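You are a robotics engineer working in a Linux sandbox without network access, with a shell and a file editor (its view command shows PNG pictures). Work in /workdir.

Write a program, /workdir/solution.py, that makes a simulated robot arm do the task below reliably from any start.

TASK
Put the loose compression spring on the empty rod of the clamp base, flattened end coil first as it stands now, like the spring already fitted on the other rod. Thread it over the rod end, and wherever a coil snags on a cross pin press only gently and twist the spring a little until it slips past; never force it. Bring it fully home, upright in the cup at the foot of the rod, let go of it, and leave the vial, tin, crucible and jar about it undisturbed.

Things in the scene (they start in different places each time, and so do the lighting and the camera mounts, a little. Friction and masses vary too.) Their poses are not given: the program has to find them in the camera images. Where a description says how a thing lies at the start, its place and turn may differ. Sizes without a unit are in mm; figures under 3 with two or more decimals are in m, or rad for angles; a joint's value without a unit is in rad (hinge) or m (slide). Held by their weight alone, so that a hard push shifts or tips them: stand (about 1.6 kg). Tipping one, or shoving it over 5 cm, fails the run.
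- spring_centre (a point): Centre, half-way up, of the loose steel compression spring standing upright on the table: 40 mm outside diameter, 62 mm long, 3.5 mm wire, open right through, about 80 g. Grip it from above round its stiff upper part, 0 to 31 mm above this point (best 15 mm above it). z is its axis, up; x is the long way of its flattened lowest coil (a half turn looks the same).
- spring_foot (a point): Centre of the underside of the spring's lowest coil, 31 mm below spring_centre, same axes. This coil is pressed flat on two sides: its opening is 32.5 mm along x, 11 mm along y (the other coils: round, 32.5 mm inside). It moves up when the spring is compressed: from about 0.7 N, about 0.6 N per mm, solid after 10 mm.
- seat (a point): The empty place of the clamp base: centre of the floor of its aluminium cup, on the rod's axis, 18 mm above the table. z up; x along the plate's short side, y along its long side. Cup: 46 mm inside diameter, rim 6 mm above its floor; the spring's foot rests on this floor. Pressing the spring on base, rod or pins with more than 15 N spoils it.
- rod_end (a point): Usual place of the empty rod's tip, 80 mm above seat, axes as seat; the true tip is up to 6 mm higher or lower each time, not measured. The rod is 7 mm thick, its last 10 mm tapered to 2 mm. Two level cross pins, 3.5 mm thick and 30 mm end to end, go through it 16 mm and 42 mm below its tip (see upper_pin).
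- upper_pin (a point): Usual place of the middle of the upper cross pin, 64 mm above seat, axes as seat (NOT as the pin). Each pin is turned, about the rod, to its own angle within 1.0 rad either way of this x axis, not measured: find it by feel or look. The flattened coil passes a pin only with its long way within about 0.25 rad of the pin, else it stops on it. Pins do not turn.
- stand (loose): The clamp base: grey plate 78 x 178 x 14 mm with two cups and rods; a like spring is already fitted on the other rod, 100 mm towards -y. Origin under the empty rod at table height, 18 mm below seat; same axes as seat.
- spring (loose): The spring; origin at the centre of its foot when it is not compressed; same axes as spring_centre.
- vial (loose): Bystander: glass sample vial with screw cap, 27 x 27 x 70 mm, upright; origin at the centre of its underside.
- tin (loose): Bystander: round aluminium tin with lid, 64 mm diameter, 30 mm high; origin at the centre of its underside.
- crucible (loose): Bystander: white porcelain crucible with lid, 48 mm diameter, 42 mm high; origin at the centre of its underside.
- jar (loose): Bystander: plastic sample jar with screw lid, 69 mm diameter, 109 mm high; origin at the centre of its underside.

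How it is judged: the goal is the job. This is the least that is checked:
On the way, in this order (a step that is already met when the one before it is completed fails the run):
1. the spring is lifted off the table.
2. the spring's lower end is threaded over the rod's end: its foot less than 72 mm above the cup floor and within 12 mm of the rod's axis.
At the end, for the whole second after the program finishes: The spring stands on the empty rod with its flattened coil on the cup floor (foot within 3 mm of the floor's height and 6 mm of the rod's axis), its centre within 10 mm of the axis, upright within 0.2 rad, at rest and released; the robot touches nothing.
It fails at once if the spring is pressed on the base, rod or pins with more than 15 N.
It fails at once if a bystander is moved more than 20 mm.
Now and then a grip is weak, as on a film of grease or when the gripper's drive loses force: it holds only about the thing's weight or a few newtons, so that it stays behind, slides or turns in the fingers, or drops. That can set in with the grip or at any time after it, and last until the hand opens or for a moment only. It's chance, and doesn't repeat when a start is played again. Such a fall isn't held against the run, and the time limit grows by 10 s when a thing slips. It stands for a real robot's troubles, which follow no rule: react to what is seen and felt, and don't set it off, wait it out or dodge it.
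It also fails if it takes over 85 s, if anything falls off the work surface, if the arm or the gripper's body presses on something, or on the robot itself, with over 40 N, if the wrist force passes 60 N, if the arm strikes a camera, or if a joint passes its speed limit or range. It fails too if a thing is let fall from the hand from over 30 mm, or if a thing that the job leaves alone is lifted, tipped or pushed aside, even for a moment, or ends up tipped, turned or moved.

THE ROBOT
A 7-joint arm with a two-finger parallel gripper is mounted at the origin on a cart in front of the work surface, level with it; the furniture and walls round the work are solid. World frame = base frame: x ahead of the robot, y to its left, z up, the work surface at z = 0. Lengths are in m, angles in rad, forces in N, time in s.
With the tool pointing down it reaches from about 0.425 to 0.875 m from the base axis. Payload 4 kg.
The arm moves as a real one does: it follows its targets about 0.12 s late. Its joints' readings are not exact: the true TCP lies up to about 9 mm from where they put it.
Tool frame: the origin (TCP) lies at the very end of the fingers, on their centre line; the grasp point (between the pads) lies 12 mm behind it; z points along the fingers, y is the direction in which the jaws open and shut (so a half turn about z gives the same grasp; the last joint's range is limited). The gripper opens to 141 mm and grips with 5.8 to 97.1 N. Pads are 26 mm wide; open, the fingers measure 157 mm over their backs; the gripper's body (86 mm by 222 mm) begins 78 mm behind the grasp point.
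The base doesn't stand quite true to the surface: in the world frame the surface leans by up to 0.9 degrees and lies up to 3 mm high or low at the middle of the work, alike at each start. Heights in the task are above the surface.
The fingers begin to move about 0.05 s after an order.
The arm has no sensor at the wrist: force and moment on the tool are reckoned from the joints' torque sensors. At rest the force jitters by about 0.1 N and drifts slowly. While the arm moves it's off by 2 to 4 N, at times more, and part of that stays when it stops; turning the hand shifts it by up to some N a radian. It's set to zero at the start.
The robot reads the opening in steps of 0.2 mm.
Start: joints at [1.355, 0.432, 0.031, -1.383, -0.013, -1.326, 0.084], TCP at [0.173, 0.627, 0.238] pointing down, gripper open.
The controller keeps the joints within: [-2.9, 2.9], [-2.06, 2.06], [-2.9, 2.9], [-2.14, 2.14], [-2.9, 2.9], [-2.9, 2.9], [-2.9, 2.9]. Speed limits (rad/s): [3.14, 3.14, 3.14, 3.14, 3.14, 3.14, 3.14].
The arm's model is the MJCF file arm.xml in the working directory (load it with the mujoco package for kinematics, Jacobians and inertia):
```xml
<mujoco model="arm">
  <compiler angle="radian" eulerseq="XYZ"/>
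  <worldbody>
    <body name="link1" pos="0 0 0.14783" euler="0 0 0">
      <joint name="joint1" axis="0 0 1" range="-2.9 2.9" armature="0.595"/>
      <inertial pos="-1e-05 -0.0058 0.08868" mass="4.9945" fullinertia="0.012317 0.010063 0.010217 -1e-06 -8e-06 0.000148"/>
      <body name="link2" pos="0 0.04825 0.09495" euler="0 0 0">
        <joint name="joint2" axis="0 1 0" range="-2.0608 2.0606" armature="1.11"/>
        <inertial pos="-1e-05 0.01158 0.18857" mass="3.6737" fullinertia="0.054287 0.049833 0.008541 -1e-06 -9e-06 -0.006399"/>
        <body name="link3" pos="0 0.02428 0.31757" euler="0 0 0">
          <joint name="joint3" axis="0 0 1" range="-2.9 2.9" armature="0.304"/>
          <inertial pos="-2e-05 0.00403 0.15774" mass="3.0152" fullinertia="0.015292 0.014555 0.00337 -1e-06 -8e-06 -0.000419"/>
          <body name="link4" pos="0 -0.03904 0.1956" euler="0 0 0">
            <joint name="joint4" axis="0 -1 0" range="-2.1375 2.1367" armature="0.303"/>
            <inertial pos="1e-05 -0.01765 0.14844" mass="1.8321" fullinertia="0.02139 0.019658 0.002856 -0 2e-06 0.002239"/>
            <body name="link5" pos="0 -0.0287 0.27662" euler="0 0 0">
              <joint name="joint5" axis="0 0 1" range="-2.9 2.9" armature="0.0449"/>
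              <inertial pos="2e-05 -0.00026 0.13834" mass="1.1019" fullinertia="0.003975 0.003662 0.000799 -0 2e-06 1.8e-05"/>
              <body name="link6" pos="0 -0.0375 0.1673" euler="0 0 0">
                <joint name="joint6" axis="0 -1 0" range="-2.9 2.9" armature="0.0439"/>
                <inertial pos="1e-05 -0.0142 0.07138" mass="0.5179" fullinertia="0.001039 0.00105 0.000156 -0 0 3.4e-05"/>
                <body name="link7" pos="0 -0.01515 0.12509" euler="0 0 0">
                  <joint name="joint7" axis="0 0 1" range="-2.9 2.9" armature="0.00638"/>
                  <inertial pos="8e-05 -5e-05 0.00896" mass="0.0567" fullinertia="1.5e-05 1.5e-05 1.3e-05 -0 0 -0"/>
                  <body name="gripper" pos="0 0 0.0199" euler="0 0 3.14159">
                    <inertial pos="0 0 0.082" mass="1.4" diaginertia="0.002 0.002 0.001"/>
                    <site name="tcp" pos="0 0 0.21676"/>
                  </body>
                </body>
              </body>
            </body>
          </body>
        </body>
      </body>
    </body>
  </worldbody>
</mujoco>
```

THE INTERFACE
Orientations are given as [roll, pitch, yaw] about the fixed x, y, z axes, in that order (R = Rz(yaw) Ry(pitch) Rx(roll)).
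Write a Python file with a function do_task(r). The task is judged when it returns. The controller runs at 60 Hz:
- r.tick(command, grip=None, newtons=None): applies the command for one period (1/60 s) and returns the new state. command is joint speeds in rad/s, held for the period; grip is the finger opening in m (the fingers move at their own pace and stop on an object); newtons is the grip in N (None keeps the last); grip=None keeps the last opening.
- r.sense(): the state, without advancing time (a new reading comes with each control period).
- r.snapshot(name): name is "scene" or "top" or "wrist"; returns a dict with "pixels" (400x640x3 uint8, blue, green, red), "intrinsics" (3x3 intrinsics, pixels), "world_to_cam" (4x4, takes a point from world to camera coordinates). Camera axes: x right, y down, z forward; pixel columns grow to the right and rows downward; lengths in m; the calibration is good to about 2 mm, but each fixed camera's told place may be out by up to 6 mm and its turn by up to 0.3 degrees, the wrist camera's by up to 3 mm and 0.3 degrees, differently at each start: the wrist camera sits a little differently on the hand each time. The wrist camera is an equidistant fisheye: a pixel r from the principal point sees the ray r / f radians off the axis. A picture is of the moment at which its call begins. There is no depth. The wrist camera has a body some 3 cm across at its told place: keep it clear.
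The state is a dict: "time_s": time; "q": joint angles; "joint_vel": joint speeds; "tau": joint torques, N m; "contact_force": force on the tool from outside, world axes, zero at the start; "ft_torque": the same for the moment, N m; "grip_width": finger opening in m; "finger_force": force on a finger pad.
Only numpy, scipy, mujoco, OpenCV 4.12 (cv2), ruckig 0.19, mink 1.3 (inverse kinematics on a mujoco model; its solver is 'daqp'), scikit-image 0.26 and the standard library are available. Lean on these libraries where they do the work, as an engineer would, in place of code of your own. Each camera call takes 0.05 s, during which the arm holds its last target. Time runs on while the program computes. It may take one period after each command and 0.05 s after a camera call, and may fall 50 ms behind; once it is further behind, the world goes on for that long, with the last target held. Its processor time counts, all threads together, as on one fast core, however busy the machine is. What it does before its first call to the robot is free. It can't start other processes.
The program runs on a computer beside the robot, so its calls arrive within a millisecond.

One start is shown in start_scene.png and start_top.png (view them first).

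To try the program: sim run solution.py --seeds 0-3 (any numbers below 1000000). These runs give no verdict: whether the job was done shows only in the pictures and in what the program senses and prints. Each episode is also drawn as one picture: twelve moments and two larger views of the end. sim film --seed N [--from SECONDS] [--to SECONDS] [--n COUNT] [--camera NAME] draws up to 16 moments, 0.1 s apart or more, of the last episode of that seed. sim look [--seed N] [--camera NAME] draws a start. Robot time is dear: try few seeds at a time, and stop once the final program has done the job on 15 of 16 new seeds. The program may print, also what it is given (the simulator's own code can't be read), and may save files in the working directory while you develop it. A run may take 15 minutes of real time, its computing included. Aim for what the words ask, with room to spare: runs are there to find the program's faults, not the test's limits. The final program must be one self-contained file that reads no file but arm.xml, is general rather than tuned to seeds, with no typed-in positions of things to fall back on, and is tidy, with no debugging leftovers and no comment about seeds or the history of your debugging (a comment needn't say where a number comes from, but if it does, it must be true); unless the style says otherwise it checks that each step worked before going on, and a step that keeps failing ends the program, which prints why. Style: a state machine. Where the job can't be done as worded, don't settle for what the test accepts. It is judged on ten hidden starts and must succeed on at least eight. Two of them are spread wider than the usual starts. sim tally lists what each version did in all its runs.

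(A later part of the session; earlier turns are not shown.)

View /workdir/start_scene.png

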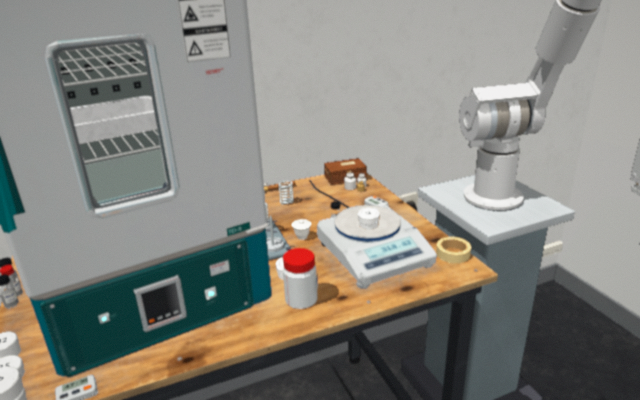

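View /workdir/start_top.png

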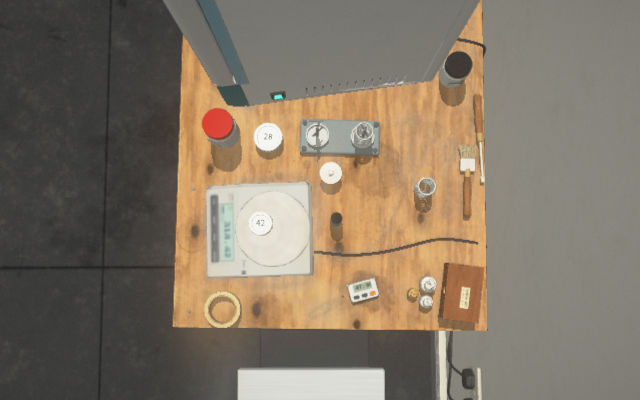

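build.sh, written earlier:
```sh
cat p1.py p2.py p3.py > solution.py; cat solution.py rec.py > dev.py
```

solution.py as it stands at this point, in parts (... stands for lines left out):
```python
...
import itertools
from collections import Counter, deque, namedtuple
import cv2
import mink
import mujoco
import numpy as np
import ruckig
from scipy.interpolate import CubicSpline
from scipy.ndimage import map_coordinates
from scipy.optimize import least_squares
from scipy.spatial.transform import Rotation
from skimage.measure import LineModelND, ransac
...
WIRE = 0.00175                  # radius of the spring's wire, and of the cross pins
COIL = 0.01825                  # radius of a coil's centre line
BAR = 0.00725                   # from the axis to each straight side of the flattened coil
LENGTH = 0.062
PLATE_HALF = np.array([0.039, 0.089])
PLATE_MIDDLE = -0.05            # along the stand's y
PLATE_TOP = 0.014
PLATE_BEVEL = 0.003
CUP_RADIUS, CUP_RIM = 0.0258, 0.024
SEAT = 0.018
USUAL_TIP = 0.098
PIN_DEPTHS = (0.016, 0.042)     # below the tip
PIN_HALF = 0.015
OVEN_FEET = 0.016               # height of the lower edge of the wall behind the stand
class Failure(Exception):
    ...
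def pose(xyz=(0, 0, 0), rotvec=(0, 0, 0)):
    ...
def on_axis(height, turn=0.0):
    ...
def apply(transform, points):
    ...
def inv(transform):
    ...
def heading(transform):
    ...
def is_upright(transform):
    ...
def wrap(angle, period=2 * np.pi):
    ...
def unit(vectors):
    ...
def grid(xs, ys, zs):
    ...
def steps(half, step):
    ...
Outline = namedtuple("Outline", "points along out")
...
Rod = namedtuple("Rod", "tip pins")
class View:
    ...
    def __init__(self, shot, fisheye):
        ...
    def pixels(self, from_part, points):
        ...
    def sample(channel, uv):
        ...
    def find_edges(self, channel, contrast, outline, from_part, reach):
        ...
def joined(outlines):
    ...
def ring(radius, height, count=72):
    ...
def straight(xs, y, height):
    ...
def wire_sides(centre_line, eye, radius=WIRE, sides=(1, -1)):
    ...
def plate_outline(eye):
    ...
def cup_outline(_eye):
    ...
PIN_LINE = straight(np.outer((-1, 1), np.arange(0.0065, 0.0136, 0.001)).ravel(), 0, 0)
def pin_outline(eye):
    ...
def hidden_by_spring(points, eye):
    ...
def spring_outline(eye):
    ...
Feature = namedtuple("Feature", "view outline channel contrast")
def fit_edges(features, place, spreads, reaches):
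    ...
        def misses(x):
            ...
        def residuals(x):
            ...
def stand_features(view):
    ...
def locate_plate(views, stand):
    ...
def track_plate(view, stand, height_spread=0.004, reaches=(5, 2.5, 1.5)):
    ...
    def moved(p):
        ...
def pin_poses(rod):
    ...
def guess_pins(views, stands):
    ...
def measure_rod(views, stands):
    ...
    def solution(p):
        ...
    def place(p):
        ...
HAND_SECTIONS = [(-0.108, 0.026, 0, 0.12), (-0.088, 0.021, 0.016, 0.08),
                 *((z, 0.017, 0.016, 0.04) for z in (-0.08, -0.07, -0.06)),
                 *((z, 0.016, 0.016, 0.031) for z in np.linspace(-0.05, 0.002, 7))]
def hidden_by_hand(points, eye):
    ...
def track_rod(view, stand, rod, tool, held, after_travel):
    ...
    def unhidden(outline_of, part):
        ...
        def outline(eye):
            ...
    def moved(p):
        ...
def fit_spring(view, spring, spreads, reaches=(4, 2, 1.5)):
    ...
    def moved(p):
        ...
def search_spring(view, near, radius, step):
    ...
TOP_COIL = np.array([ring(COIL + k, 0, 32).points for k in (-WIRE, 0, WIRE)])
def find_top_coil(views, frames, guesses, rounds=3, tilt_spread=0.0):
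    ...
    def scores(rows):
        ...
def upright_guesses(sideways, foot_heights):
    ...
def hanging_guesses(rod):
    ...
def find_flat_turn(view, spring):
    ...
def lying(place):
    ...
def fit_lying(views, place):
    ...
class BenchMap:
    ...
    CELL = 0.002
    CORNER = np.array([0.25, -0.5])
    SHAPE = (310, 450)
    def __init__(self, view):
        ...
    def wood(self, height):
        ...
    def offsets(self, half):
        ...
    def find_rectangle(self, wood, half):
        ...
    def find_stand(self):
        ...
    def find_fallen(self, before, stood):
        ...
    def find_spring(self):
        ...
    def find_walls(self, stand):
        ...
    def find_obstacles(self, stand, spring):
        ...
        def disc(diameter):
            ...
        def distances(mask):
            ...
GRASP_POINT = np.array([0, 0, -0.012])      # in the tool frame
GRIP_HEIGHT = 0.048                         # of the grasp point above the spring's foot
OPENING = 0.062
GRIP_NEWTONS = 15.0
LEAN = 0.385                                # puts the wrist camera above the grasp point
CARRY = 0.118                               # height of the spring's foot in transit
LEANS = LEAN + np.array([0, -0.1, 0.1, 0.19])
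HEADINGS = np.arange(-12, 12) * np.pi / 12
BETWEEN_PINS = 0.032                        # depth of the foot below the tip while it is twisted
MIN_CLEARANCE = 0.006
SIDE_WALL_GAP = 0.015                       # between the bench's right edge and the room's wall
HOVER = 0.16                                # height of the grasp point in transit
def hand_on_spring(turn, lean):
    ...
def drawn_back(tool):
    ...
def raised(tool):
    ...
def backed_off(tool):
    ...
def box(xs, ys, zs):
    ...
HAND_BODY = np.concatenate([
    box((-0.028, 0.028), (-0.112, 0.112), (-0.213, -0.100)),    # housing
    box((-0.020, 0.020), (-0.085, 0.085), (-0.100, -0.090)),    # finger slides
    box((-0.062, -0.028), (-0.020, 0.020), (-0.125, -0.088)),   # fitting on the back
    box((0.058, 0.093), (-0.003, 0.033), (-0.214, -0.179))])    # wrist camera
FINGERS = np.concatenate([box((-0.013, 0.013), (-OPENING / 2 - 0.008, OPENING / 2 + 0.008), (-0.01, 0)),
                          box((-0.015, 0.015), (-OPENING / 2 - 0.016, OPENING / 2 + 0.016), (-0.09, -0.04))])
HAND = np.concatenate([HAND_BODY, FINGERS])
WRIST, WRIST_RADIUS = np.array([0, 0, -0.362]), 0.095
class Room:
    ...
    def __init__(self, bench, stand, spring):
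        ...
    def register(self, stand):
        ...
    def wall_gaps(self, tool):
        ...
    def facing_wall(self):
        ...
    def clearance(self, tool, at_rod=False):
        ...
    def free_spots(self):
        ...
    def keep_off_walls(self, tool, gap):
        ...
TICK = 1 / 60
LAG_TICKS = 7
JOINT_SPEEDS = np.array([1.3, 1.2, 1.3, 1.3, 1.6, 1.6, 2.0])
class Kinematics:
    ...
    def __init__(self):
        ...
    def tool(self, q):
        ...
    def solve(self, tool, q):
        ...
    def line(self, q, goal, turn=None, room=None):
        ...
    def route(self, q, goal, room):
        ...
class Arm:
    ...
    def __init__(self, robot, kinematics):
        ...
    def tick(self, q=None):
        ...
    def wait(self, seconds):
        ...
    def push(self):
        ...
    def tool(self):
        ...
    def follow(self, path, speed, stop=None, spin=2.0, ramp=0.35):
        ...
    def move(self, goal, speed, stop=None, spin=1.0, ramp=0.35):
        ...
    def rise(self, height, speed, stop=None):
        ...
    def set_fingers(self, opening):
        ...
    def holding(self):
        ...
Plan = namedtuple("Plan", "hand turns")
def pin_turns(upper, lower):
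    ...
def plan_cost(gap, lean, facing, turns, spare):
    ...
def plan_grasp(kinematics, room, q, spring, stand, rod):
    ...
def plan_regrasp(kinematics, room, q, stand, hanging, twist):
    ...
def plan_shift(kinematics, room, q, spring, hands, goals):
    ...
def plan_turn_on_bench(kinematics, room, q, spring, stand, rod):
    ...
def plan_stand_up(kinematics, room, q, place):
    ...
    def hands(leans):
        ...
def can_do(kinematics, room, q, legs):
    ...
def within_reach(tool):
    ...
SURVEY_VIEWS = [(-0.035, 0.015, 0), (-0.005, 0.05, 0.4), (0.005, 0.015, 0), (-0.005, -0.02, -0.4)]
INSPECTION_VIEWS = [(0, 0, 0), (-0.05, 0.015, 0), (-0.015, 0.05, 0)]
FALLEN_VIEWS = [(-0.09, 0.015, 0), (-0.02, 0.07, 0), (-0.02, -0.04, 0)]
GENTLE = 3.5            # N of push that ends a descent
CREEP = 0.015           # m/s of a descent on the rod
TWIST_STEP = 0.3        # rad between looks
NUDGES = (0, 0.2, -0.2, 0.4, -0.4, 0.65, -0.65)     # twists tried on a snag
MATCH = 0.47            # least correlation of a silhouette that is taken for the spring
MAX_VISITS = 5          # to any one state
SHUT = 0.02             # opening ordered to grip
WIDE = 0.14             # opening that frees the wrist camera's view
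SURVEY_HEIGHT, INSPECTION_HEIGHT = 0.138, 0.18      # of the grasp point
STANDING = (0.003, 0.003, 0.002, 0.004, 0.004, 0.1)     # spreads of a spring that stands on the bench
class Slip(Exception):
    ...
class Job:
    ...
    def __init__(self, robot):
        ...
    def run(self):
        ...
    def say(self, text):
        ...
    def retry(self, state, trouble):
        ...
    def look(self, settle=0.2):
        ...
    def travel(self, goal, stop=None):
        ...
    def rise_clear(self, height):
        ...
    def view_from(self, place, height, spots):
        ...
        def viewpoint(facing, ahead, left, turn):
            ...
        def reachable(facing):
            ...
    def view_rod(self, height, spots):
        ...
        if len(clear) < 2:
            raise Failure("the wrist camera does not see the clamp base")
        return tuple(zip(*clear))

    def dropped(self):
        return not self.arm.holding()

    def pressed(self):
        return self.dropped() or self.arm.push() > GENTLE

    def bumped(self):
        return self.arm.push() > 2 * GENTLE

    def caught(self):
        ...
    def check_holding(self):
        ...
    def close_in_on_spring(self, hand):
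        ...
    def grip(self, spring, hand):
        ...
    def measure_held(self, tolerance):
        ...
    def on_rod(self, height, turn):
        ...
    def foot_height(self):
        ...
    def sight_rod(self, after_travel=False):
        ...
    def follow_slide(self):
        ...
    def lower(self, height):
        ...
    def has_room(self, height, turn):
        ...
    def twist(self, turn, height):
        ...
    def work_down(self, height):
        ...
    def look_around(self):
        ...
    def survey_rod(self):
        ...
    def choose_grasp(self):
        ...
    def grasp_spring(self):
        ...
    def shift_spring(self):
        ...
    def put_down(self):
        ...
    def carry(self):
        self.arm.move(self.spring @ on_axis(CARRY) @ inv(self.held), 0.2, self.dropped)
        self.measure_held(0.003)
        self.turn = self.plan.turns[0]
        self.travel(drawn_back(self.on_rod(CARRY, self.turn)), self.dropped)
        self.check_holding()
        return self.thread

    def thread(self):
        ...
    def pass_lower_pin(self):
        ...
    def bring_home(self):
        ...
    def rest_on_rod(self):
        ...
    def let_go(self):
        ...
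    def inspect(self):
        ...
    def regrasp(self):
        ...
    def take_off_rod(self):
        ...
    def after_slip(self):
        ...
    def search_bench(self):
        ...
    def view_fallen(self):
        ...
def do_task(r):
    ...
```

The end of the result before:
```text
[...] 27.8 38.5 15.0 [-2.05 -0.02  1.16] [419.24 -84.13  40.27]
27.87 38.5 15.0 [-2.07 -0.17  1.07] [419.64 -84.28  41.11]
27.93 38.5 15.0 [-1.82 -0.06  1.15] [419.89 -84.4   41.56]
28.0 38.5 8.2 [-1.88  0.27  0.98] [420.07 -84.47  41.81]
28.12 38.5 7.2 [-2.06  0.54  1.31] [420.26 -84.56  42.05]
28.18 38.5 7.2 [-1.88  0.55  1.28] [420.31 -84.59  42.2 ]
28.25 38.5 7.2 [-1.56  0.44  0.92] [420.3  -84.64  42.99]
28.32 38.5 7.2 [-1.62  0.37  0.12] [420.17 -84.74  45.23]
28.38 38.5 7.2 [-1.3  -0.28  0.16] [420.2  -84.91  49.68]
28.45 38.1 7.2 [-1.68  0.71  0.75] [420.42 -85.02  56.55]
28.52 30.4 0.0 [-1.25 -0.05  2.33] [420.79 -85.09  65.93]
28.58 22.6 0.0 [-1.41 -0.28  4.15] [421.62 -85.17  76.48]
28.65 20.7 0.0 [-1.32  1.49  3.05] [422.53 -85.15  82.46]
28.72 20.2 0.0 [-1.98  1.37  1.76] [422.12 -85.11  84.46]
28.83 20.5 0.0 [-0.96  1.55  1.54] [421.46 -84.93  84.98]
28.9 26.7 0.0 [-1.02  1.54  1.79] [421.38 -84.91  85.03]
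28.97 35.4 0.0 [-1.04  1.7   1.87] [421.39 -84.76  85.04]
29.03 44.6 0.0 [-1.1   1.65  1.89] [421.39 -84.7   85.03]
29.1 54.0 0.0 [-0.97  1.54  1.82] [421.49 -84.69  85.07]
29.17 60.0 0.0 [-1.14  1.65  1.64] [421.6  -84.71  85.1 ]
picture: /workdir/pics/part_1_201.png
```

```bash
cd /workdir && python - <<'EOF'
import pickle,numpy as np,glob
for n in range(0,30):
    f=glob.glob(f'data/r{n}_*')[0]
    sh,log=pickle.load(open(f,'rb'))
    S=[l[1] for l in log]
    w=np.array([s['grip_width'] for s in S]);F=np.array([s['finger_force'] for s in S]);T=np.array([s['time_s'] for s in S])
    h=(w>.034)&(w<.04);h=np.convolve(h,np.ones(21),'same')==21
    if h.any():
        low=h&(F<14)
        print(f,F[h].min().round(1),F[h].max().round(1),(T[low][[0,-1]].round(1),T[h][[0,-1]].round(1)) if low.any() else '')
EOF
```

```text
data/r0_773.pk 15.0 15.0 
data/r2_80.pk 15.0 15.0 
data/r3_179.pk 15.0 15.0 
data/r4_611.pk 15.0 15.0 
data/r6_631.pk 14.9 14.9 
data/r7_838.pk 15.0 15.0 
data/r8_355.pk 15.0 15.0 
data/r9_740.pk 15.0 15.0 
data/r10_461.pk 15.0 15.0 
data/r11_599.pk 15.0 15.0 
data/r12_786.pk 14.9 14.9 
data/r13_649.pk 15.0 15.0 
data/r14_10.pk 15.0 15.0 
data/r15_923.pk 15.0 15.0 
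data/r16_861.pk 15.0 15.0 
data/r17_119.pk 15.0 15.1 
data/r18_912.pk 15.0 15.0 
data/r19_740.pk 15.0 15.0 
data/r20_954.pk 15.0 15.0 
data/r21_831.pk 15.0 15.0 
data/r22_671.pk 15.0 15.0 
data/r23_778.pk 15.0 15.0 
data/r24_916.pk 11.6 15.0 (array([11.5, 29.5]), array([11.5, 29.5]))
data/r25_680.pk 3.1 15.0 (array([26.2, 26.2]), array([11.7, 39.5]))
data/r26_148.pk 14.9 15.0 
data/r27_39.pk 15.0 15.0 
data/r28_51.pk 15.0 15.0 
data/r29_230.pk 7.2 15.1 (array([28. , 67.4]), array([12.1, 68.2]))
```

```bash
cd /workdir && python - <<'EOF'
def sub(f,a,b):
    s=open(f).read(); assert s.count(a)==1,(f,a,s.count(a)); open(f,'w').write(s.replace(a,b))
sub('p3.py','''    def pressed(self):''','''    def weak(self):
        return self.dropped() or self.arm.state["finger_force"] < 0.7 * GRIP_NEWTONS

    def pressed(self):''')
sub('p3.py','''        self.arm.move(self.spring @ on_axis(CARRY) @ inv(self.held), 0.2, self.dropped)
''','''        if not self.arm.move(self.spring @ on_axis(CARRY) @ inv(self.held), 0.2, self.weak):
            raise Slip("the grip gives way as the spring is lifted")
''')
EOF
sh build.sh; sed -n '/the job$/,$p' solution.py
```

```text
# ----------------------------------------------------------------------------------- the job

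# Views of the rod: the hand's place ahead and to the left of it, and its turn.
SURVEY_VIEWS = [(-0.035, 0.015, 0), (-0.005, 0.05, 0.4), (0.005, 0.015, 0), (-0.005, -0.02, -0.4)]
INSPECTION_VIEWS = [(0, 0, 0), (-0.05, 0.015, 0), (-0.015, 0.05, 0)]
FALLEN_VIEWS = [(-0.09, 0.015, 0), (-0.02, 0.07, 0), (-0.02, -0.04, 0)]
GENTLE = 3.5            # N of push that ends a descent
CREEP = 0.015           # m/s of a descent on the rod
TWIST_STEP = 0.3        # rad between looks
NUDGES = (0, 0.2, -0.2, 0.4, -0.4, 0.65, -0.65)     # twists tried on a snag
MATCH = 0.47            # least correlation of a silhouette that is taken for the spring
MAX_VISITS = 5          # to any one state
SHUT = 0.02             # opening ordered to grip
WIDE = 0.14             # opening that frees the wrist camera's view
SURVEY_HEIGHT, INSPECTION_HEIGHT = 0.138, 0.18      # of the grasp point
STANDING = (0.003, 0.003, 0.002, 0.004, 0.004, 0.1)     # spreads of a spring that stands on the bench


class Slip(Exception):
    """The spring has left the fingers or moved in them."""


class Job:
    """The state machine. Each state is a method that checks its work and returns the next state."""

    def __init__(self, robot):
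        self.robot = robot
        self.kinematics = Kinematics()
        self.arm = Arm(robot, self.kinematics)
        self.aside = self.arm.tool()
        self.mount = np.eye(4)      # correction to the wrist camera's told pose
        self.room = self.stand = self.rod = None
        self.spring = None          # its pose where it last stood
        self.plan = None
        self.shift = None           # the hand on the spring and the goal, for a move on the bench
        self.hanging = None         # the pose in the stand's frame of a spring that hangs on a pin
        self.fallen = None          # the place of a spring that lies on the bench
        self.first_sight = None     # the bench and the spring at the start
        self.held = None            # the spring's pose in the tool frame
        self.turn = 0               # of the held spring in the stand's frame
        self.trouble = None

    def run(self):
        visits = Counter()
        state = self.look_around
        while state:
            name = state.__name__.replace("_", " ")
            visits[name] += 1
            if visits[name] > MAX_VISITS:
                raise Failure(f"'{name}' keeps failing: {self.trouble}")
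            self.say(name)
            try:
                state = state()
            except Slip as slip:
                state = self.retry(self.after_slip, str(slip))

    def say(self, text):
        print(f"{self.arm.state['time_s']:5.1f} s  {text}")

    def retry(self, state, trouble):
        self.trouble = trouble
        self.say(f"  {trouble}")
        return state

    # Helpers.

    def look(self, settle=0.2):
        """A wrist picture, and the tool's pose when it was taken."""
        self.arm.wait(settle)
        tool = self.arm.tool()
        view = View(self.robot.snapshot("wrist"), fisheye=True)
        view.from_world = self.mount @ view.from_world
        return view, tool

    def travel(self, goal, stop=None):
        return self.arm.follow(self.kinematics.route(self.arm.q, goal, self.room), 0.45, stop)

    def rise_clear(self, height):
        """Bring the grasp point straight up to a height above the bench."""
        rise = height - apply(inv(self.stand) @ self.arm.tool(), GRASP_POINT)[2]
        if rise > 0.002:
            self.arm.rise(rise, 0.15)

    def view_from(self, place, height, spots):
        """Yield pictures of a place on the bench from the spots, facing the first way that is within reach."""
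        def viewpoint(facing, ahead, left, turn):
            above = on_axis(height - GRIP_HEIGHT, facing + turn - heading(place())) @ pose((ahead, left, 0))
            return self.room.keep_off_walls(place() @ above @ hand_on_spring(0, LEAN), 0.025)

        def reachable(facing):
            q = self.arm.q
            for spot in spots:
                path = self.kinematics.route(q, viewpoint(facing, *spot), self.room)
                if path is None or abs(path[-1, 3]) > 2.07:     # leave the elbow some room
                    return False
                q = path[-1]
            return True

        self.arm.opening = WIDE
        facing = next(filter(reachable, self.room.facing_wall() + np.array([0, -0.8, -1.4, -2.0, -2.7])), None)
        if facing is None:
            raise Failure("the wrist camera cannot be brought there")
        for spot in spots:
            self.travel(viewpoint(facing, *spot))
            yield self.look()[0]

    def view_rod(self, height, spots):
        """Pictures of the rod, and the stand's pose in each."""
        views = []
        for view in self.view_from(lambda: self.stand, height, spots):
            views.append(view)
            if self.rod is None or len(views) == len(spots):    # a spring on the rod can mislead a single view
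                self.stand = locate_plate(views, self.stand)
                self.room.register(self.stand)
        fits = [(view, *track_plate(view, self.stand)) for view in views]
        clear = [(view, stand) for view, stand, share in fits if share > 0.2]
        if len(clear) < 2:
            raise Failure("the wrist camera does not see the clamp base")
        return tuple(zip(*clear))

    def dropped(self):
        return not self.arm.holding()

    def weak(self):
        return self.dropped() or self.arm.state["finger_force"] < 0.7 * GRIP_NEWTONS

    def pressed(self):
        return self.dropped() or self.arm.push() > GENTLE

    def bumped(self):
        return self.arm.push() > 2 * GENTLE

    def caught(self):
        return self.dropped() or self.arm.push() < -2 * GENTLE

    def check_holding(self):
        if self.dropped():
            raise Slip("the spring has left the fingers")

    def close_in_on_spring(self, hand):
        """Measure the standing spring from above and bring the open fingers near it.

        Returns None, or the state to go to instead if the spring is not as planned for.
        """
        self.travel(raised(drawn_back(self.spring @ hand)))
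        view, _ = self.look()
        spring, match = search_spring(view, self.spring, 0.02, 0.002)
        spring, share = fit_spring(view, spring, STANDING)
        if match < MATCH or share < 0.5:
            return self.retry(self.search_bench, "the spring is not where it was seen")
        change, self.spring = inv(self.spring) @ spring, spring
        if abs(heading(change)) > 0.15:
            return self.retry(self.choose_grasp, "the flattened coil lies at another angle than planned for")
        self.arm.move(spring @ on_axis(0.035) @ hand, 0.2)
        self.spring, _ = fit_spring(self.look()[0], spring, STANDING)
        return None

    def grip(self, spring, hand):
        """Go the last way to the spring and close the fingers on it."""
        self.held = inv(hand)
        if not self.arm.move(spring @ hand, 0.045, self.bumped):
            raise Slip("the hand met something on its way to the spring")
        self.arm.wait(0.2)
        self.arm.set_fingers(SHUT)
        self.check_holding()

    def measure_held(self, tolerance):
        """Measure the spring in the hand against the bench; it must be where it was."""
        view, tool = self.look()
        self.check_holding()
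        spring, share = fit_spring(view, tool @ self.held, (0.003, 0.003, 0.005, 0.03, 0.03, 0.1))
        change = inv(tool @ self.held) @ spring
        if share > 0.4:
            self.held = inv(tool) @ spring
        if share <= 0.4 or np.linalg.norm(change[:3, 3]) > tolerance:
            raise Slip("the spring has moved in the fingers")

    def on_rod(self, height, turn):
        """The tool's pose that puts the held spring on the rod's axis."""
        return self.stand @ on_axis(height, turn) @ inv(self.held)

    def foot_height(self):
        return (inv(self.stand) @ self.arm.tool() @ self.held)[2, 3]

    def sight_rod(self, after_travel=False):
        """Measure the stand afresh past the held spring. Returns how far the spring has slid in the fingers."""
        view, tool = self.look()
        self.check_holding()
        spring = tool @ self.held
        stand, shares = track_rod(view, self.stand, self.rod, tool, self.held, after_travel)
        if max(shares) > 0.5:
            self.stand = stand
        far = upright_guesses(steps(0.006, 0.0015), steps(0.024, 0.004))
        near = upright_guesses(steps(0.001, 0.0005), steps(0.004, 0.002))
        moved, score = find_top_coil([view], [spring], far, rounds=2)
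        _, unmoved = find_top_coil([view], [spring], near, rounds=0)
        return moved[:3, 3] if score > max(0.75, unmoved + 0.2) else np.zeros(3)

    def follow_slide(self):
        """Sight the rod with the spring threaded, allowing for a slide along its axis."""
        slid = self.sight_rod()[2]
        if slid:
            self.say(f"  the spring has slid {1000 * slid:.0f} mm in the fingers")
            self.held = self.held @ on_axis(slid)
            if not 0.034 < apply(inv(self.held), GRASP_POINT)[2] < LENGTH:
                raise Slip("the spring is no longer gripped by its upper part")

    def lower(self, height):
        """Go gently down the rod. Returns False if the spring is stopped short of the height."""
        arrived = self.arm.move(self.on_rod(height, self.turn), CREEP, self.pressed, ramp=0.25)
        self.check_holding()
        return arrived or self.foot_height() < max(height, SEAT) + 0.002

    def has_room(self, height, turn):
        self.room.register(self.stand)
        return self.room.clearance(self.on_rod(height, turn), at_rod=True) > 0.002

    def twist(self, turn, height):
        """Twist the spring on the rod. Returns False if the hand runs out of room on the way."""
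        for step in np.linspace(self.turn, turn, 1 + int(np.ceil(abs(turn - self.turn) / TWIST_STEP)))[1:]:
            if not self.has_room(height, step):
                return False
            self.arm.move(self.on_rod(height, step), CREEP, self.dropped, spin=0.35, ramp=0.5)
            self.turn = step
            self.follow_slide()
        return True

    def work_down(self, height):
        """Lower the spring to the height. Where it snags, ease off and twist it a little until it slips past."""
        turn = self.turn
        for nudge in NUDGES:
            if nudge:
                touching = self.foot_height() + 0.005
                if not self.has_room(touching, turn + nudge):
                    continue
                self.say(f"  snagged {1000 * (touching - SEAT):.0f} mm above the cup floor, twisting")
                self.arm.move(self.on_rod(touching, self.turn), CREEP)
                self.twist(turn + nudge, touching)
            if self.lower(height):
                return True
        return False

    # States.

    def look_around(self):
        bench = BenchMap(View(self.robot.snapshot("top"), fisheye=False))
        self.stand = bench.find_stand()
        self.spring, match = bench.find_spring()
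        if match < MATCH:
            return self.retry(self.look_around, "the top camera sees no upright spring")
        self.first_sight = bench, self.spring
        self.room = Room(bench, self.stand, self.spring)
        return self.survey_rod

    def survey_rod(self):
        spring = self.room.to_seen @ self.spring
        stand, rod, mount, shares = measure_rod(*self.view_rod(SURVEY_HEIGHT, SURVEY_VIEWS))
        self.stand, self.rod, self.mount = stand, rod, mount @ self.mount
        self.room.register(stand)
        self.spring = inv(self.room.to_seen) @ spring
        if min(shares[2:]) < 0.35:
            return self.retry(self.survey_rod, "the cross pins are not seen clearly")
        self.say(f"  tip {1000 * (rod.tip - SEAT):.0f} mm above the cup floor, "
                 f"pins at {rod.pins[0]:.2f} and {rod.pins[1]:.2f} rad")
        return self.choose_grasp

    def choose_grasp(self):
        scene = self.kinematics, self.room, self.arm.q, self.spring, self.stand, self.rod
        if found := plan_grasp(*scene):
            self.plan, self.spring = found
            return self.grasp_spring
        self.shift = plan_turn_on_bench(*scene)
        if self.shift is None:
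            raise Failure("there is no grasp that leaves the hand room to twist the spring on the rod")
        return self.retry(self.shift_spring, "the spring must first be turned on the bench")

    def grasp_spring(self):
        self.arm.opening = OPENING
        if instead := self.close_in_on_spring(self.plan.hand):
            return instead
        self.grip(self.spring, self.plan.hand)
        self.measure_held(0.007)
        self.arm.rise(0.01, 0.05)
        self.measure_held(0.003)
        return self.carry

    def shift_spring(self):
        """Move the spring on the bench: turn it, stand it up, or lay it where it can be stood up."""
        hand, goal = self.shift
        self.arm.opening = OPENING
        if not is_upright(self.spring):
            self.travel(raised(self.spring @ hand))
            self.arm.move(pose((0, 0, 0.04)) @ self.spring @ hand, 0.2, self.bumped)
        elif instead := self.close_in_on_spring(hand):
            return instead
        self.grip(self.spring, hand)
        self.arm.move(raised(self.spring @ hand), 0.2, self.dropped)
        self.check_holding()
        self.spring = goal
        self.travel(raised(goal @ hand), self.dropped)
        self.check_holding()
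        return self.put_down

    def put_down(self):
        """Set the held spring gently on the bench."""
        down = self.spring @ inv(self.held)
        if self.arm.tool()[2, 3] > down[2, 3] + 0.035:
            self.arm.move(pose((0, 0, 0.03)) @ down, 0.15, self.bumped)
        self.arm.move(pose((0, 0, -0.003)) @ down, 0.025, self.pressed)
        self.arm.set_fingers(OPENING)
        self.rise_clear(HOVER)
        if is_upright(self.spring):
            return self.choose_grasp
        self.fallen = self.spring @ inv(lying(np.eye(4)))
        return self.view_fallen

    def carry(self):
        if not self.arm.move(self.spring @ on_axis(CARRY) @ inv(self.held), 0.2, self.weak):
            raise Slip("the grip gives way as the spring is lifted")
        self.measure_held(0.003)
        self.turn = self.plan.turns[0]
        self.travel(drawn_back(self.on_rod(CARRY, self.turn)), self.dropped)
        self.check_holding()
        return self.thread

    def thread(self):
        """Over the rod's end and past the upper pin."""
        if self.sight_rod(after_travel=True).any():
            raise Slip("the spring has moved in the fingers")
        self.arm.move(self.on_rod(self.rod.tip + 0.005, self.turn), 0.03, self.dropped)
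        self.follow_slide()
        if not self.lower(self.rod.tip - 0.008):
            return self.retry(self.take_off_rod, "the spring stops on the rod's end")
        self.follow_slide()
        if not self.work_down(self.rod.tip - BETWEEN_PINS):
            return self.retry(self.take_off_rod, "the spring does not pass the upper pin")
        self.follow_slide()
        return self.pass_lower_pin

    def pass_lower_pin(self):
        if not self.twist(self.plan.turns[1], self.rod.tip - BETWEEN_PINS):
            return self.retry(self.rest_on_rod, "the hand has no room to twist the spring further")
        if not self.work_down(self.rod.tip - PIN_DEPTHS[1] - 0.011):
            return self.retry(self.let_go, "the spring does not pass the lower pin")
        self.follow_slide()
        return self.bring_home

    def bring_home(self):
        if not self.work_down(SEAT - 0.004):
            return self.retry(self.let_go, "the spring stops short of the cup floor")
        return self.let_go

    def rest_on_rod(self):
        """Lower the spring until something bears it, so that it can be let go and grasped anew."""
        self.lower(SEAT)
        return self.let_go

    def let_go(self):
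        if self.arm.holding():
            self.arm.rise(0.002, CREEP)
        self.arm.set_fingers(OPENING)
        self.rise_clear(INSPECTION_HEIGHT)
        return self.inspect

    def inspect(self):
        """Look for the spring on the rod, by where its top coil is."""
        views, stands = self.view_rod(INSPECTION_HEIGHT, INSPECTION_VIEWS)
        upright = upright_guesses(steps(0.005, 0.001), np.arange(SEAT - 0.003, self.rod.tip, 0.003))
        spring, score = find_top_coil(views, stands, upright)
        if score > 0.55 and spring[2, 3] < SEAT + 0.005:
            self.say("done: the spring stands in the cup")
            return None
        leaning = find_top_coil(views, stands, hanging_guesses(self.rod), rounds=6, tilt_spread=0.05)
        self.hanging, score = max((spring, score), leaning, key=lambda found: found[1])
        if score < 0.55:
            return self.retry(self.search_bench, "the spring is not on the rod")
        height = self.hanging[2, 3] - SEAT
        return self.retry(self.regrasp, f"the spring hangs {1000 * height:.0f} mm above the cup floor")

    def regrasp(self):
        """Take hold again of a spring that hangs on the rod, and set it upright."""
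        spring, height = self.hanging @ on_axis(0, self.turn), self.hanging[2, 3]
        past_pins = height < self.rod.tip - PIN_DEPTHS[1] - 0.011
        turns = self.turn, self.turn if past_pins else self.rod.pins[1]
        plan = plan_regrasp(self.kinematics, self.room, self.arm.q, self.stand, self.hanging, turns)
        if plan is None:
            raise Failure("the hand has no room to take hold of the spring on the rod")
        self.arm.opening = OPENING
        self.travel(backed_off(self.stand @ spring @ plan.hand))
        self.grip(self.stand @ spring, plan.hand)
        self.arm.move(self.on_rod(height + 0.002, self.turn), CREEP, self.dropped, spin=0.35)
        self.sight_rod(after_travel=True)
        if past_pins:
            return self.bring_home
        if height > self.rod.tip - BETWEEN_PINS + 0.005:
            return self.take_off_rod
        view, tool = self.look(0)
        turned = find_flat_turn(view, tool @ self.held)
        self.held = self.held @ on_axis(0, turned)
        self.turn += turned
        self.plan = Plan(plan.hand, (self.turn, self.turn + wrap(plan.turns[1] - self.turn, np.pi)))
        return self.pass_lower_pin

    def take_off_rod(self):
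        """Carry the spring back to where it stood, to start afresh."""
        free = self.arm.move(self.on_rod(CARRY + 0.01, self.turn), 0.03, self.caught)
        self.check_holding()
        if not free:
            return self.retry(self.rest_on_rod, "the spring is caught on the rod")
        for turn in sorted(HEADINGS, key=abs):
            spring = self.spring @ on_axis(0, turn)
            above, down = (spring @ on_axis(height) @ inv(self.held) for height in (CARRY, 0))
            path = self.kinematics.route(self.arm.q, above, self.room)
            if (path is not None and self.kinematics.line(path[-1], down) is not None
                    and self.room.clearance(down) > MIN_CLEARANCE):
                self.spring = spring
                self.travel(above, self.dropped)
                self.measure_held(np.inf)
                return self.put_down
        raise Failure("there is no way to put the spring back")

    def after_slip(self):
        """Choose the way back into the job by where the hand is and whether the spring is still in it."""
        foot = (inv(self.stand) @ self.arm.tool() @ self.held)[:3, 3]
        if np.hypot(*foot[:2]) < 0.04:
            if not self.arm.holding():
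                return self.let_go
            return self.take_off_rod if foot[2] > self.rod.tip else self.rest_on_rod
        if self.arm.holding():
            return self.put_down
        self.arm.set_fingers(OPENING)
        self.rise_clear(HOVER)
        return self.choose_grasp if foot[2] < 0.015 and is_upright(self.spring) else self.search_bench

    def search_bench(self):
        """Get out of the top camera's way, and find the spring again."""
        self.travel(self.aside)
        bench = BenchMap(View(self.robot.snapshot("top"), fisheye=False))
        spring, match = bench.find_spring()
        fallen, score = bench.find_fallen(*self.first_sight)
        standing = match > MATCH + 0.1 or (match > MATCH and score < 0.3)
        if not standing and score < 0.3:
            raise Failure("the spring is nowhere to be seen")
        self.room = Room(bench, bench.find_stand(), spring if standing else fallen)
        self.room.register(self.stand)
        if standing:
            self.spring = inv(self.room.to_seen) @ spring
            return self.choose_grasp
        self.fallen = inv(self.room.to_seen) @ fallen
        return self.retry(self.view_fallen, "the spring has fallen over")

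    def view_fallen(self):
        views = list(self.view_from(lambda: self.fallen, SURVEY_HEIGHT, FALLEN_VIEWS))
        self.fallen, score = fit_lying(views, self.fallen)
        if score < 0.4:
            return self.retry(self.search_bench, "the fallen spring is not where it was seen")
        self.spring = lying(self.fallen)
        self.shift = plan_stand_up(self.kinematics, self.room, self.arm.q, self.fallen)
        if self.shift is None:
            raise Failure("the hand has no room to pick up the fallen spring")
        return self.shift_spring


def do_task(r):
    try:
        Job(r).run()
    except Failure as failure:
        print(f"Stopped: {failure}")
```

```bash
cd /workdir && md5sum solution.py && sim run solution.py --seeds 300-303 > v1.txt 2>&1; cat v1.txt
```

```text
c497f21ede783e4f0bb44837847c63c1  solution.py
seed 300: ran (35.25 s, 0.93 s of it while the program computed)
  peaks (forces smoothed over 0.04 s; joint_speed as a share of its limit): {'wrist_N': 3.59, 'joint_speed': 0.46}
  printed:
      0.0 s  look around
      0.0 s  survey rod
      6.2 s    tip 84 mm above the cup floor, pins at 0.66 and -0.05 rad
      6.2 s  choose grasp
      6.2 s  grasp spring
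     12.1 s  carry
     14.6 s  thread
     19.5 s  pass lower pin
     26.1 s  bring home
     28.9 s  let go
     31.3 s  inspect
     33.8 s  done: the spring stands in the cup
seed 301: ran (40.12 s, 1.2 s of it while the program computed)
  peaks (forces smoothed over 0.04 s; joint_speed as a share of its limit): {'wrist_N': 3.31, 'joint_speed': 0.64}
  printed:
      0.0 s  look around
      0.0 s  survey rod
      6.5 s    tip 86 mm above the cup floor, pins at 0.47 and -0.80 rad
      6.5 s  choose grasp
      6.5 s  grasp spring
     13.0 s  carry
     16.6 s  thread
     21.5 s  pass lower pin
     30.6 s  bring home
     33.5 s  let go
     35.8 s  inspect
     38.5 s  done: the spring stands in the cup
seed 302: ran (37.35 s, 0.73 s of it while the program computed)
  peaks (forces smoothed over 0.04 s; joint_speed as a share of its limit): {'wrist_N': 3.31, 'joint_speed': 0.64}
  printed:
      0.0 s  look around
      0.0 s  survey rod
      6.1 s    tip 77 mm above the cup floor, pins at -0.51 and 0.41 rad
      6.1 s  choose grasp
      6.1 s  grasp spring
     12.6 s  carry
     16.2 s  thread
     21.4 s  pass lower pin
     28.5 s  bring home
     30.7 s  let go
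     33.0 s  inspect
     35.9 s  done: the spring stands in the cup
seed 303: ran (33.77 s, 0.69 s of it while the program computed)
  peaks (forces smoothed over 0.04 s; joint_speed as a share of its limit): {'wrist_N': 3.37, 'joint_speed': 0.63}
  printed:
      0.0 s  look around
      0.0 s  survey rod
      6.2 s    tip 85 mm above the cup floor, pins at -0.79 and -0.13 rad
      6.2 s  choose grasp
      6.2 s  grasp spring
     12.2 s  carry
     14.6 s  thread
     19.6 s  pass lower pin
     25.1 s  bring home
     27.8 s  let go
     30.2 s  inspect
     32.3 s  done: the spring stands in the cup
seed 300 drawn, picture: /workdir/pics/film_36_300.png
seed 301 drawn, picture: /workdir/pics/film_36_301.png
seed 302 drawn, picture: /workdir/pics/film_36_302.png
seed 303 drawn, picture: /workdir/pics/film_36_303.png
4 run
```

```bash
cd /workdir && sim run solution.py --seeds 304-309 > v2.txt 2>&1; grep -vE "s  (look around|survey rod|choose grasp|grasp spring|carry|thread|pass lower pin|bring home|let go|inspect)$|printed" v2.txt | sed 's/(forces smoothed.*limit)//'
```

View /workdir/pics/film_36_301.png

```text
seed 304: ran (44.03 s, 0.83 s of it while the program computed)
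  peaks : {'wrist_N': 3.32, 'joint_speed': 0.68}
      5.7 s    tip 78 mm above the cup floor, pins at 0.59 and -0.68 rad
     42.6 s  done: the spring stands in the cup
seed 305: ran (34.87 s, 0.97 s of it while the program computed)
  peaks : {'wrist_N': 3.37, 'joint_speed': 0.65}
      5.8 s    tip 76 mm above the cup floor, pins at 0.23 and 0.86 rad
     33.4 s  done: the spring stands in the cup
seed 306: ran (32.42 s, 0.86 s of it while the program computed)
  peaks : {'wrist_N': 3.38, 'joint_speed': 0.65}
      6.4 s    tip 85 mm above the cup floor, pins at 0.70 and 0.95 rad
     30.9 s  done: the spring stands in the cup
seed 307: ran (35.77 s, 0.62 s of it while the program computed)
  peaks : {'wrist_N': 3.52, 'joint_speed': 0.65}
      6.2 s    tip 78 mm above the cup floor, pins at -0.76 and 0.18 rad
     34.4 s  done: the spring stands in the cup
seed 308: ran (38.28 s, 0.65 s of it while the program computed)
  peaks : {'wrist_N': 3.44, 'joint_speed': 0.6}
      6.3 s    tip 79 mm above the cup floor, pins at -0.85 and 0.77 rad
     36.9 s  done: the spring stands in the cup
seed 309: ran (31.15 s, 0.83 s of it while the program computed)
  peaks : {'wrist_N': 3.48, 'joint_speed': 0.45}
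      6.3 s    tip 78 mm above the cup floor, pins at 0.26 and 0.06 rad
     29.7 s  done: the spring stands in the cup
seed 304 drawn, picture: /workdir/pics/film_42_304.png
seed 305 drawn, picture: /workdir/pics/film_42_305.png
seed 306 drawn, picture: /workdir/pics/film_42_306.png
seed 307 drawn, picture: /workdir/pics/film_42_307.png
seed 308 drawn, picture: /workdir/pics/film_42_308.png
seed 309 drawn, picture: /workdir/pics/film_42_309.png
6 run
```

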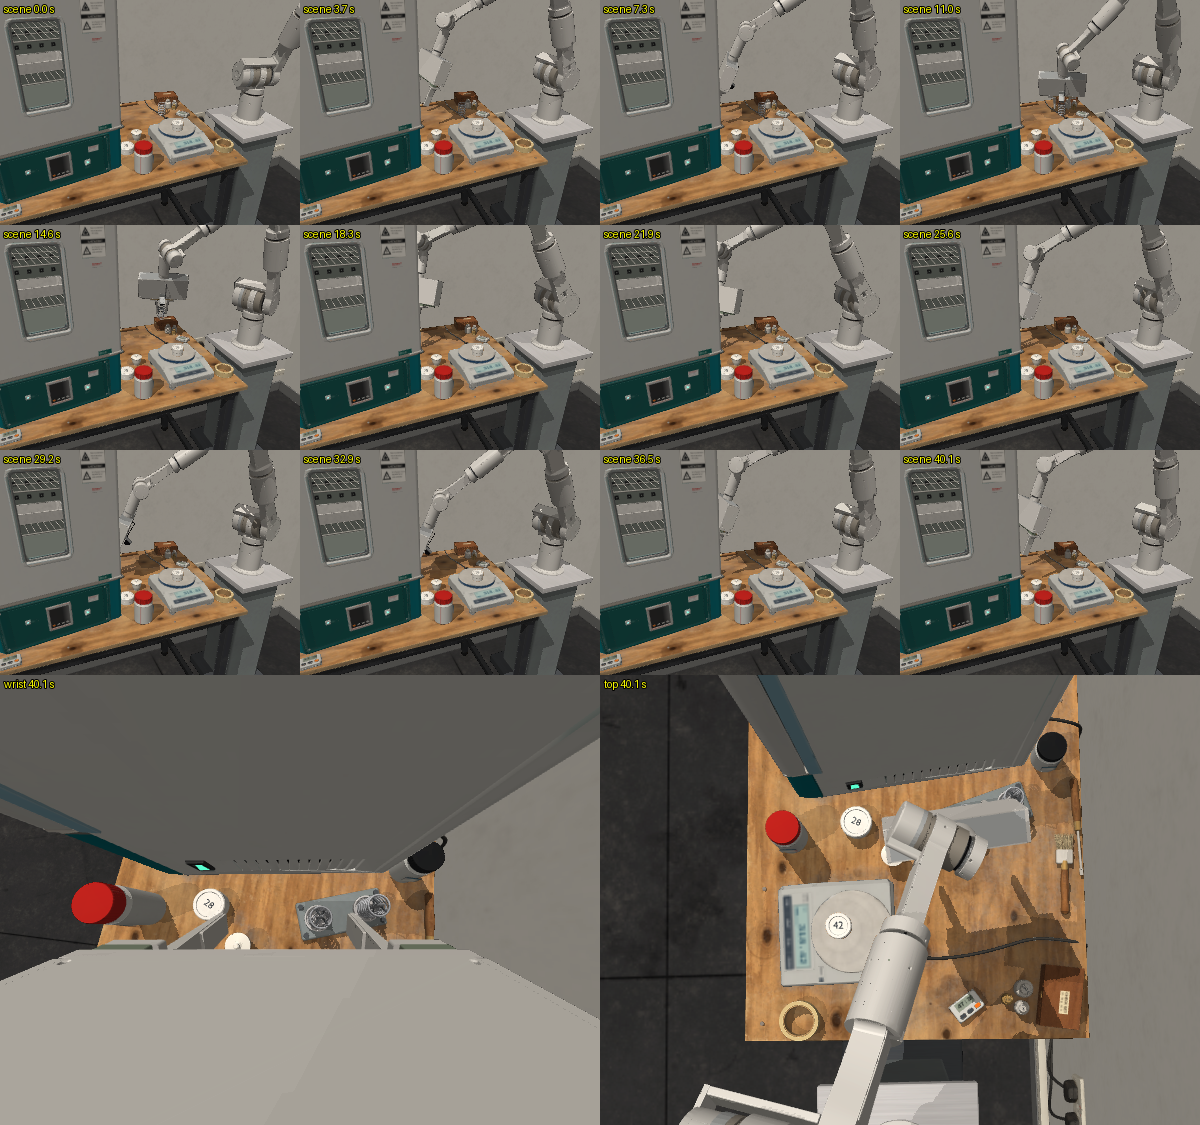

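```bash
cd /workdir && sim run solution.py --seeds 310-315 > v3.txt 2>&1; grep -vE "s  (look around|survey rod|choose grasp|grasp spring|carry|thread|pass lower pin|bring home|let go|inspect)$|printed" v3.txt | sed 's/(forces smoothed.*limit)//'
```

```text
seed 310: ran (33.49 s, 0.79 s of it while the program computed)
  peaks : {'wrist_N': 3.47, 'joint_speed': 0.63}
      6.2 s    tip 79 mm above the cup floor, pins at -0.49 and -0.13 rad
     32.1 s  done: the spring stands in the cup
seed 311: ran (32.01 s, 0.81 s of it while the program computed)
  peaks : {'wrist_N': 3.39, 'joint_speed': 0.65}
      6.3 s    tip 75 mm above the cup floor, pins at 0.59 and 0.97 rad
     30.6 s  done: the spring stands in the cup
seed 312: ran (32.48 s, 0.65 s of it while the program computed)
  peaks : {'wrist_N': 3.66, 'joint_speed': 0.53}
      6.2 s    tip 81 mm above the cup floor, pins at -0.50 and -0.99 rad
     31.1 s  done: the spring stands in the cup
seed 313: ran (33.3 s, 0.77 s of it while the program computed)
  peaks : {'wrist_N': 4.25, 'joint_speed': 0.65}
      6.1 s    tip 83 mm above the cup floor, pins at -0.36 and -0.78 rad
     31.9 s  done: the spring stands in the cup
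seed 314: ran (29.93 s, 0.75 s of it while the program computed)
  peaks : {'wrist_N': 3.31, 'joint_speed': 0.59}
      6.3 s    tip 79 mm above the cup floor, pins at -0.46 and -0.48 rad
     28.5 s  done: the spring stands in the cup
seed 315: ran (38.41 s, 0.96 s of it while the program computed)
  peaks : {'wrist_N': 3.41, 'joint_speed': 0.63}
      6.3 s    tip 88 mm above the cup floor, pins at 0.41 and -0.83 rad
     36.9 s  done: the spring stands in the cup
seed 310 drawn, picture: /workdir/pics/film_48_310.png
seed 311 drawn, picture: /workdir/pics/film_48_311.png
seed 312 drawn, picture: /workdir/pics/film_48_312.png
seed 313 drawn, picture: /workdir/pics/film_48_313.png
seed 314 drawn, picture: /workdir/pics/film_48_314.png
seed 315 drawn, picture: /workdir/pics/film_48_315.png
6 run
```

```bash
cd /workdir && python - <<'EOF'
import cv2,glob,numpy as np
ims=[]
for s in range(300,316):
    im=cv2.imread(glob.glob(f'pics/film_*_{s}.png')[0])[835:975,150:450]
    im=cv2.resize(im,None,fx=1.6,fy=1.6,interpolation=cv2.INTER_CUBIC);cv2.putText(im,str(s),(5,20),0,.7,(0,255,255),2);ims.append(im)
cv2.imwrite('m.png',np.vstack([np.hstack(ims[i:i+4]) for i in range(0,16,4)]))
EOF
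sim tally; md5sum solution.py; grep -nE "open\(|from_xml|imread|pickle|[Ss]eed" solution.py; wc -l solution.py
```

View /workdir/m.png

```text
versions 1-4: 7 runs
version 5, dev.py: 6 runs, on seeds 11-12,19,27,34,36; peak wrist force 4 N, highest fall 2 mm, largest shift of a thing to be left alone 0 mm
version 6, dev_A.py: 1 runs, on seeds 1; peak wrist force 3 N, highest fall 10 mm, largest shift of a thing to be left alone 0 mm
version 7, dev_B.py: 1 runs, on seeds 12; peak wrist force 4 N, highest fall 29 mm, largest shift of a thing to be left alone 0 mm
version 8, dev_C.py: 1 runs, on seeds 34; peak wrist force 4 N, highest fall 95 mm, largest shift of a thing to be left alone 0 mm
version 9, dev_E.py: 1 runs, on seeds 23; peak wrist force 4 N, highest fall 1 mm, largest shift of a thing to be left alone 0 mm
version 10, dev.py: 10 runs, on seeds 27,100-108; peak wrist force 4 N, highest fall 1 mm, largest shift of a thing to be left alone 0 mm
version 11, dev_B.py: 1 runs, on seeds 12; peak wrist force 8 N, highest fall 38 mm, largest shift of a thing to be left alone 0 mm
version 12, dev_C.py: 1 runs, on seeds 105; peak wrist force 6 N, highest fall 77 mm, largest shift of a thing to be left alone 6 mm
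version 13, dev_D.py: 1 runs, on seeds 36; peak wrist force 3 N, highest fall 0 mm, largest shift of a thing to be left alone 0 mm
version 14, dev_F.py: 1 runs, on seeds 200; peak wrist force 3 N, highest fall 69 mm, largest shift of a thing to be left alone 0 mm
version 15, dev_G.py: 1 runs, on seeds 201; peak wrist force 4 N, highest fall 4 mm, largest shift of a thing to be left alone 0 mm
version 16, solution.py as it stands: 16 runs, on seeds 300-315; peak wrist force 4 N, highest fall 1 mm, largest shift of a thing to be left alone 0 mm
c497f21ede783e4f0bb44837847c63c1  solution.py
661:        model = mujoco.MjModel.from_xml_path("arm.xml")
1391 solution.py
```

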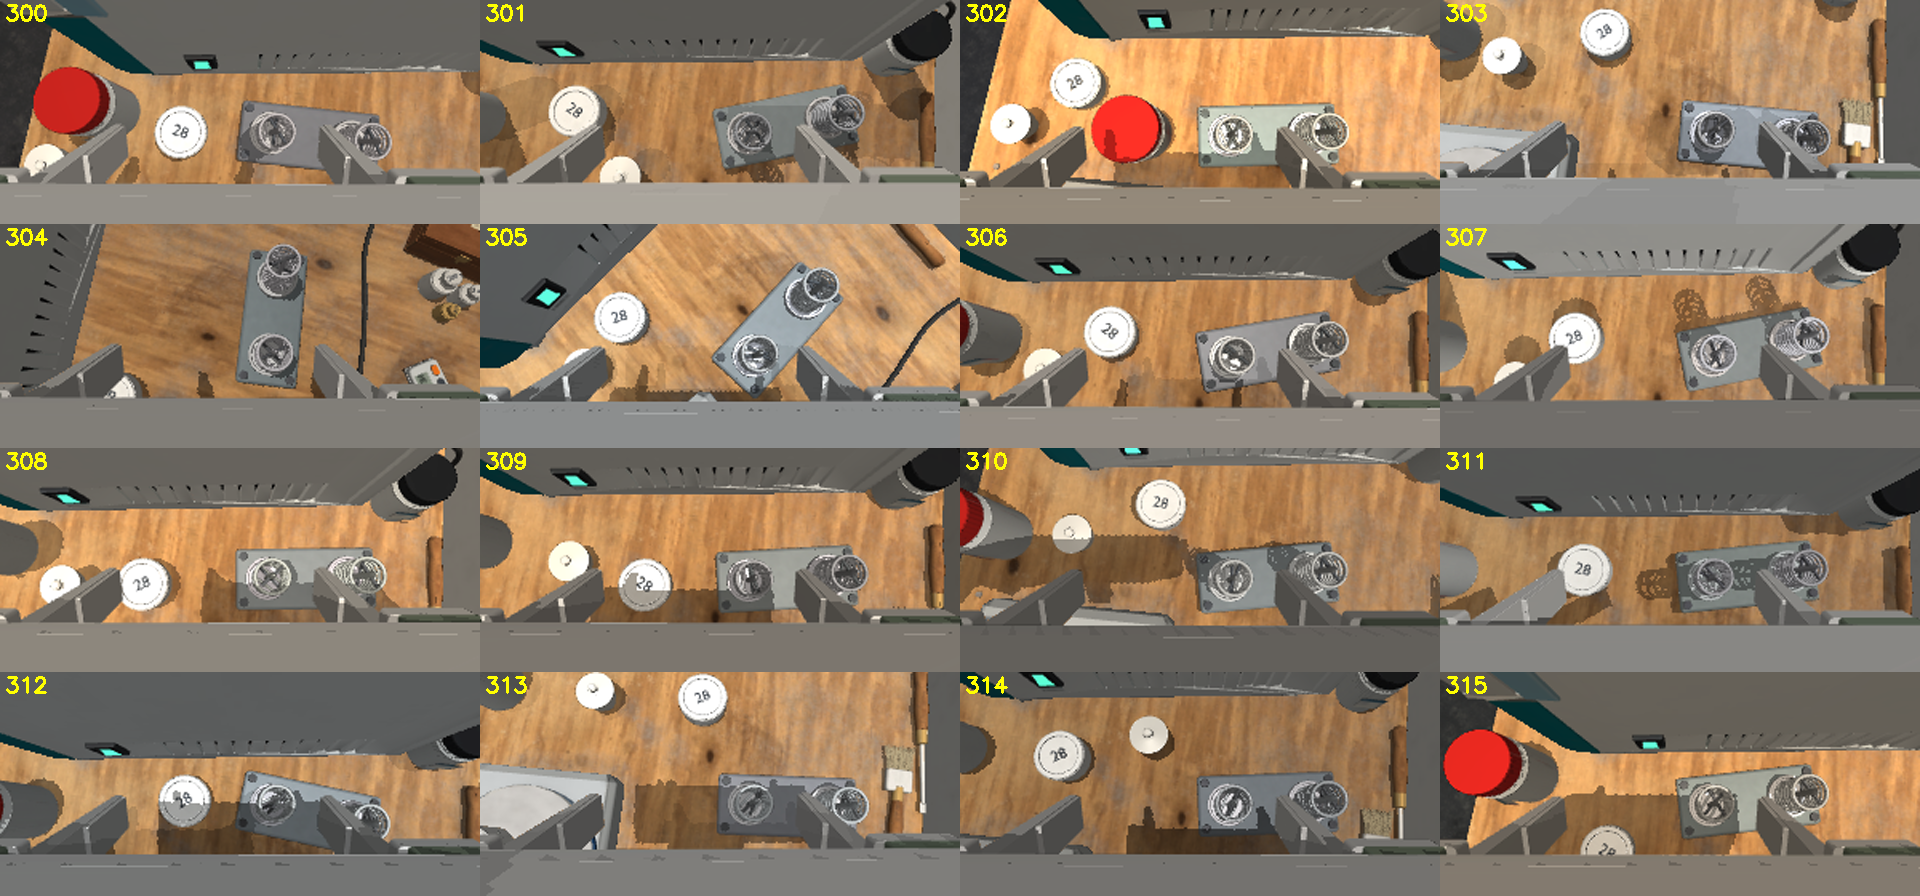

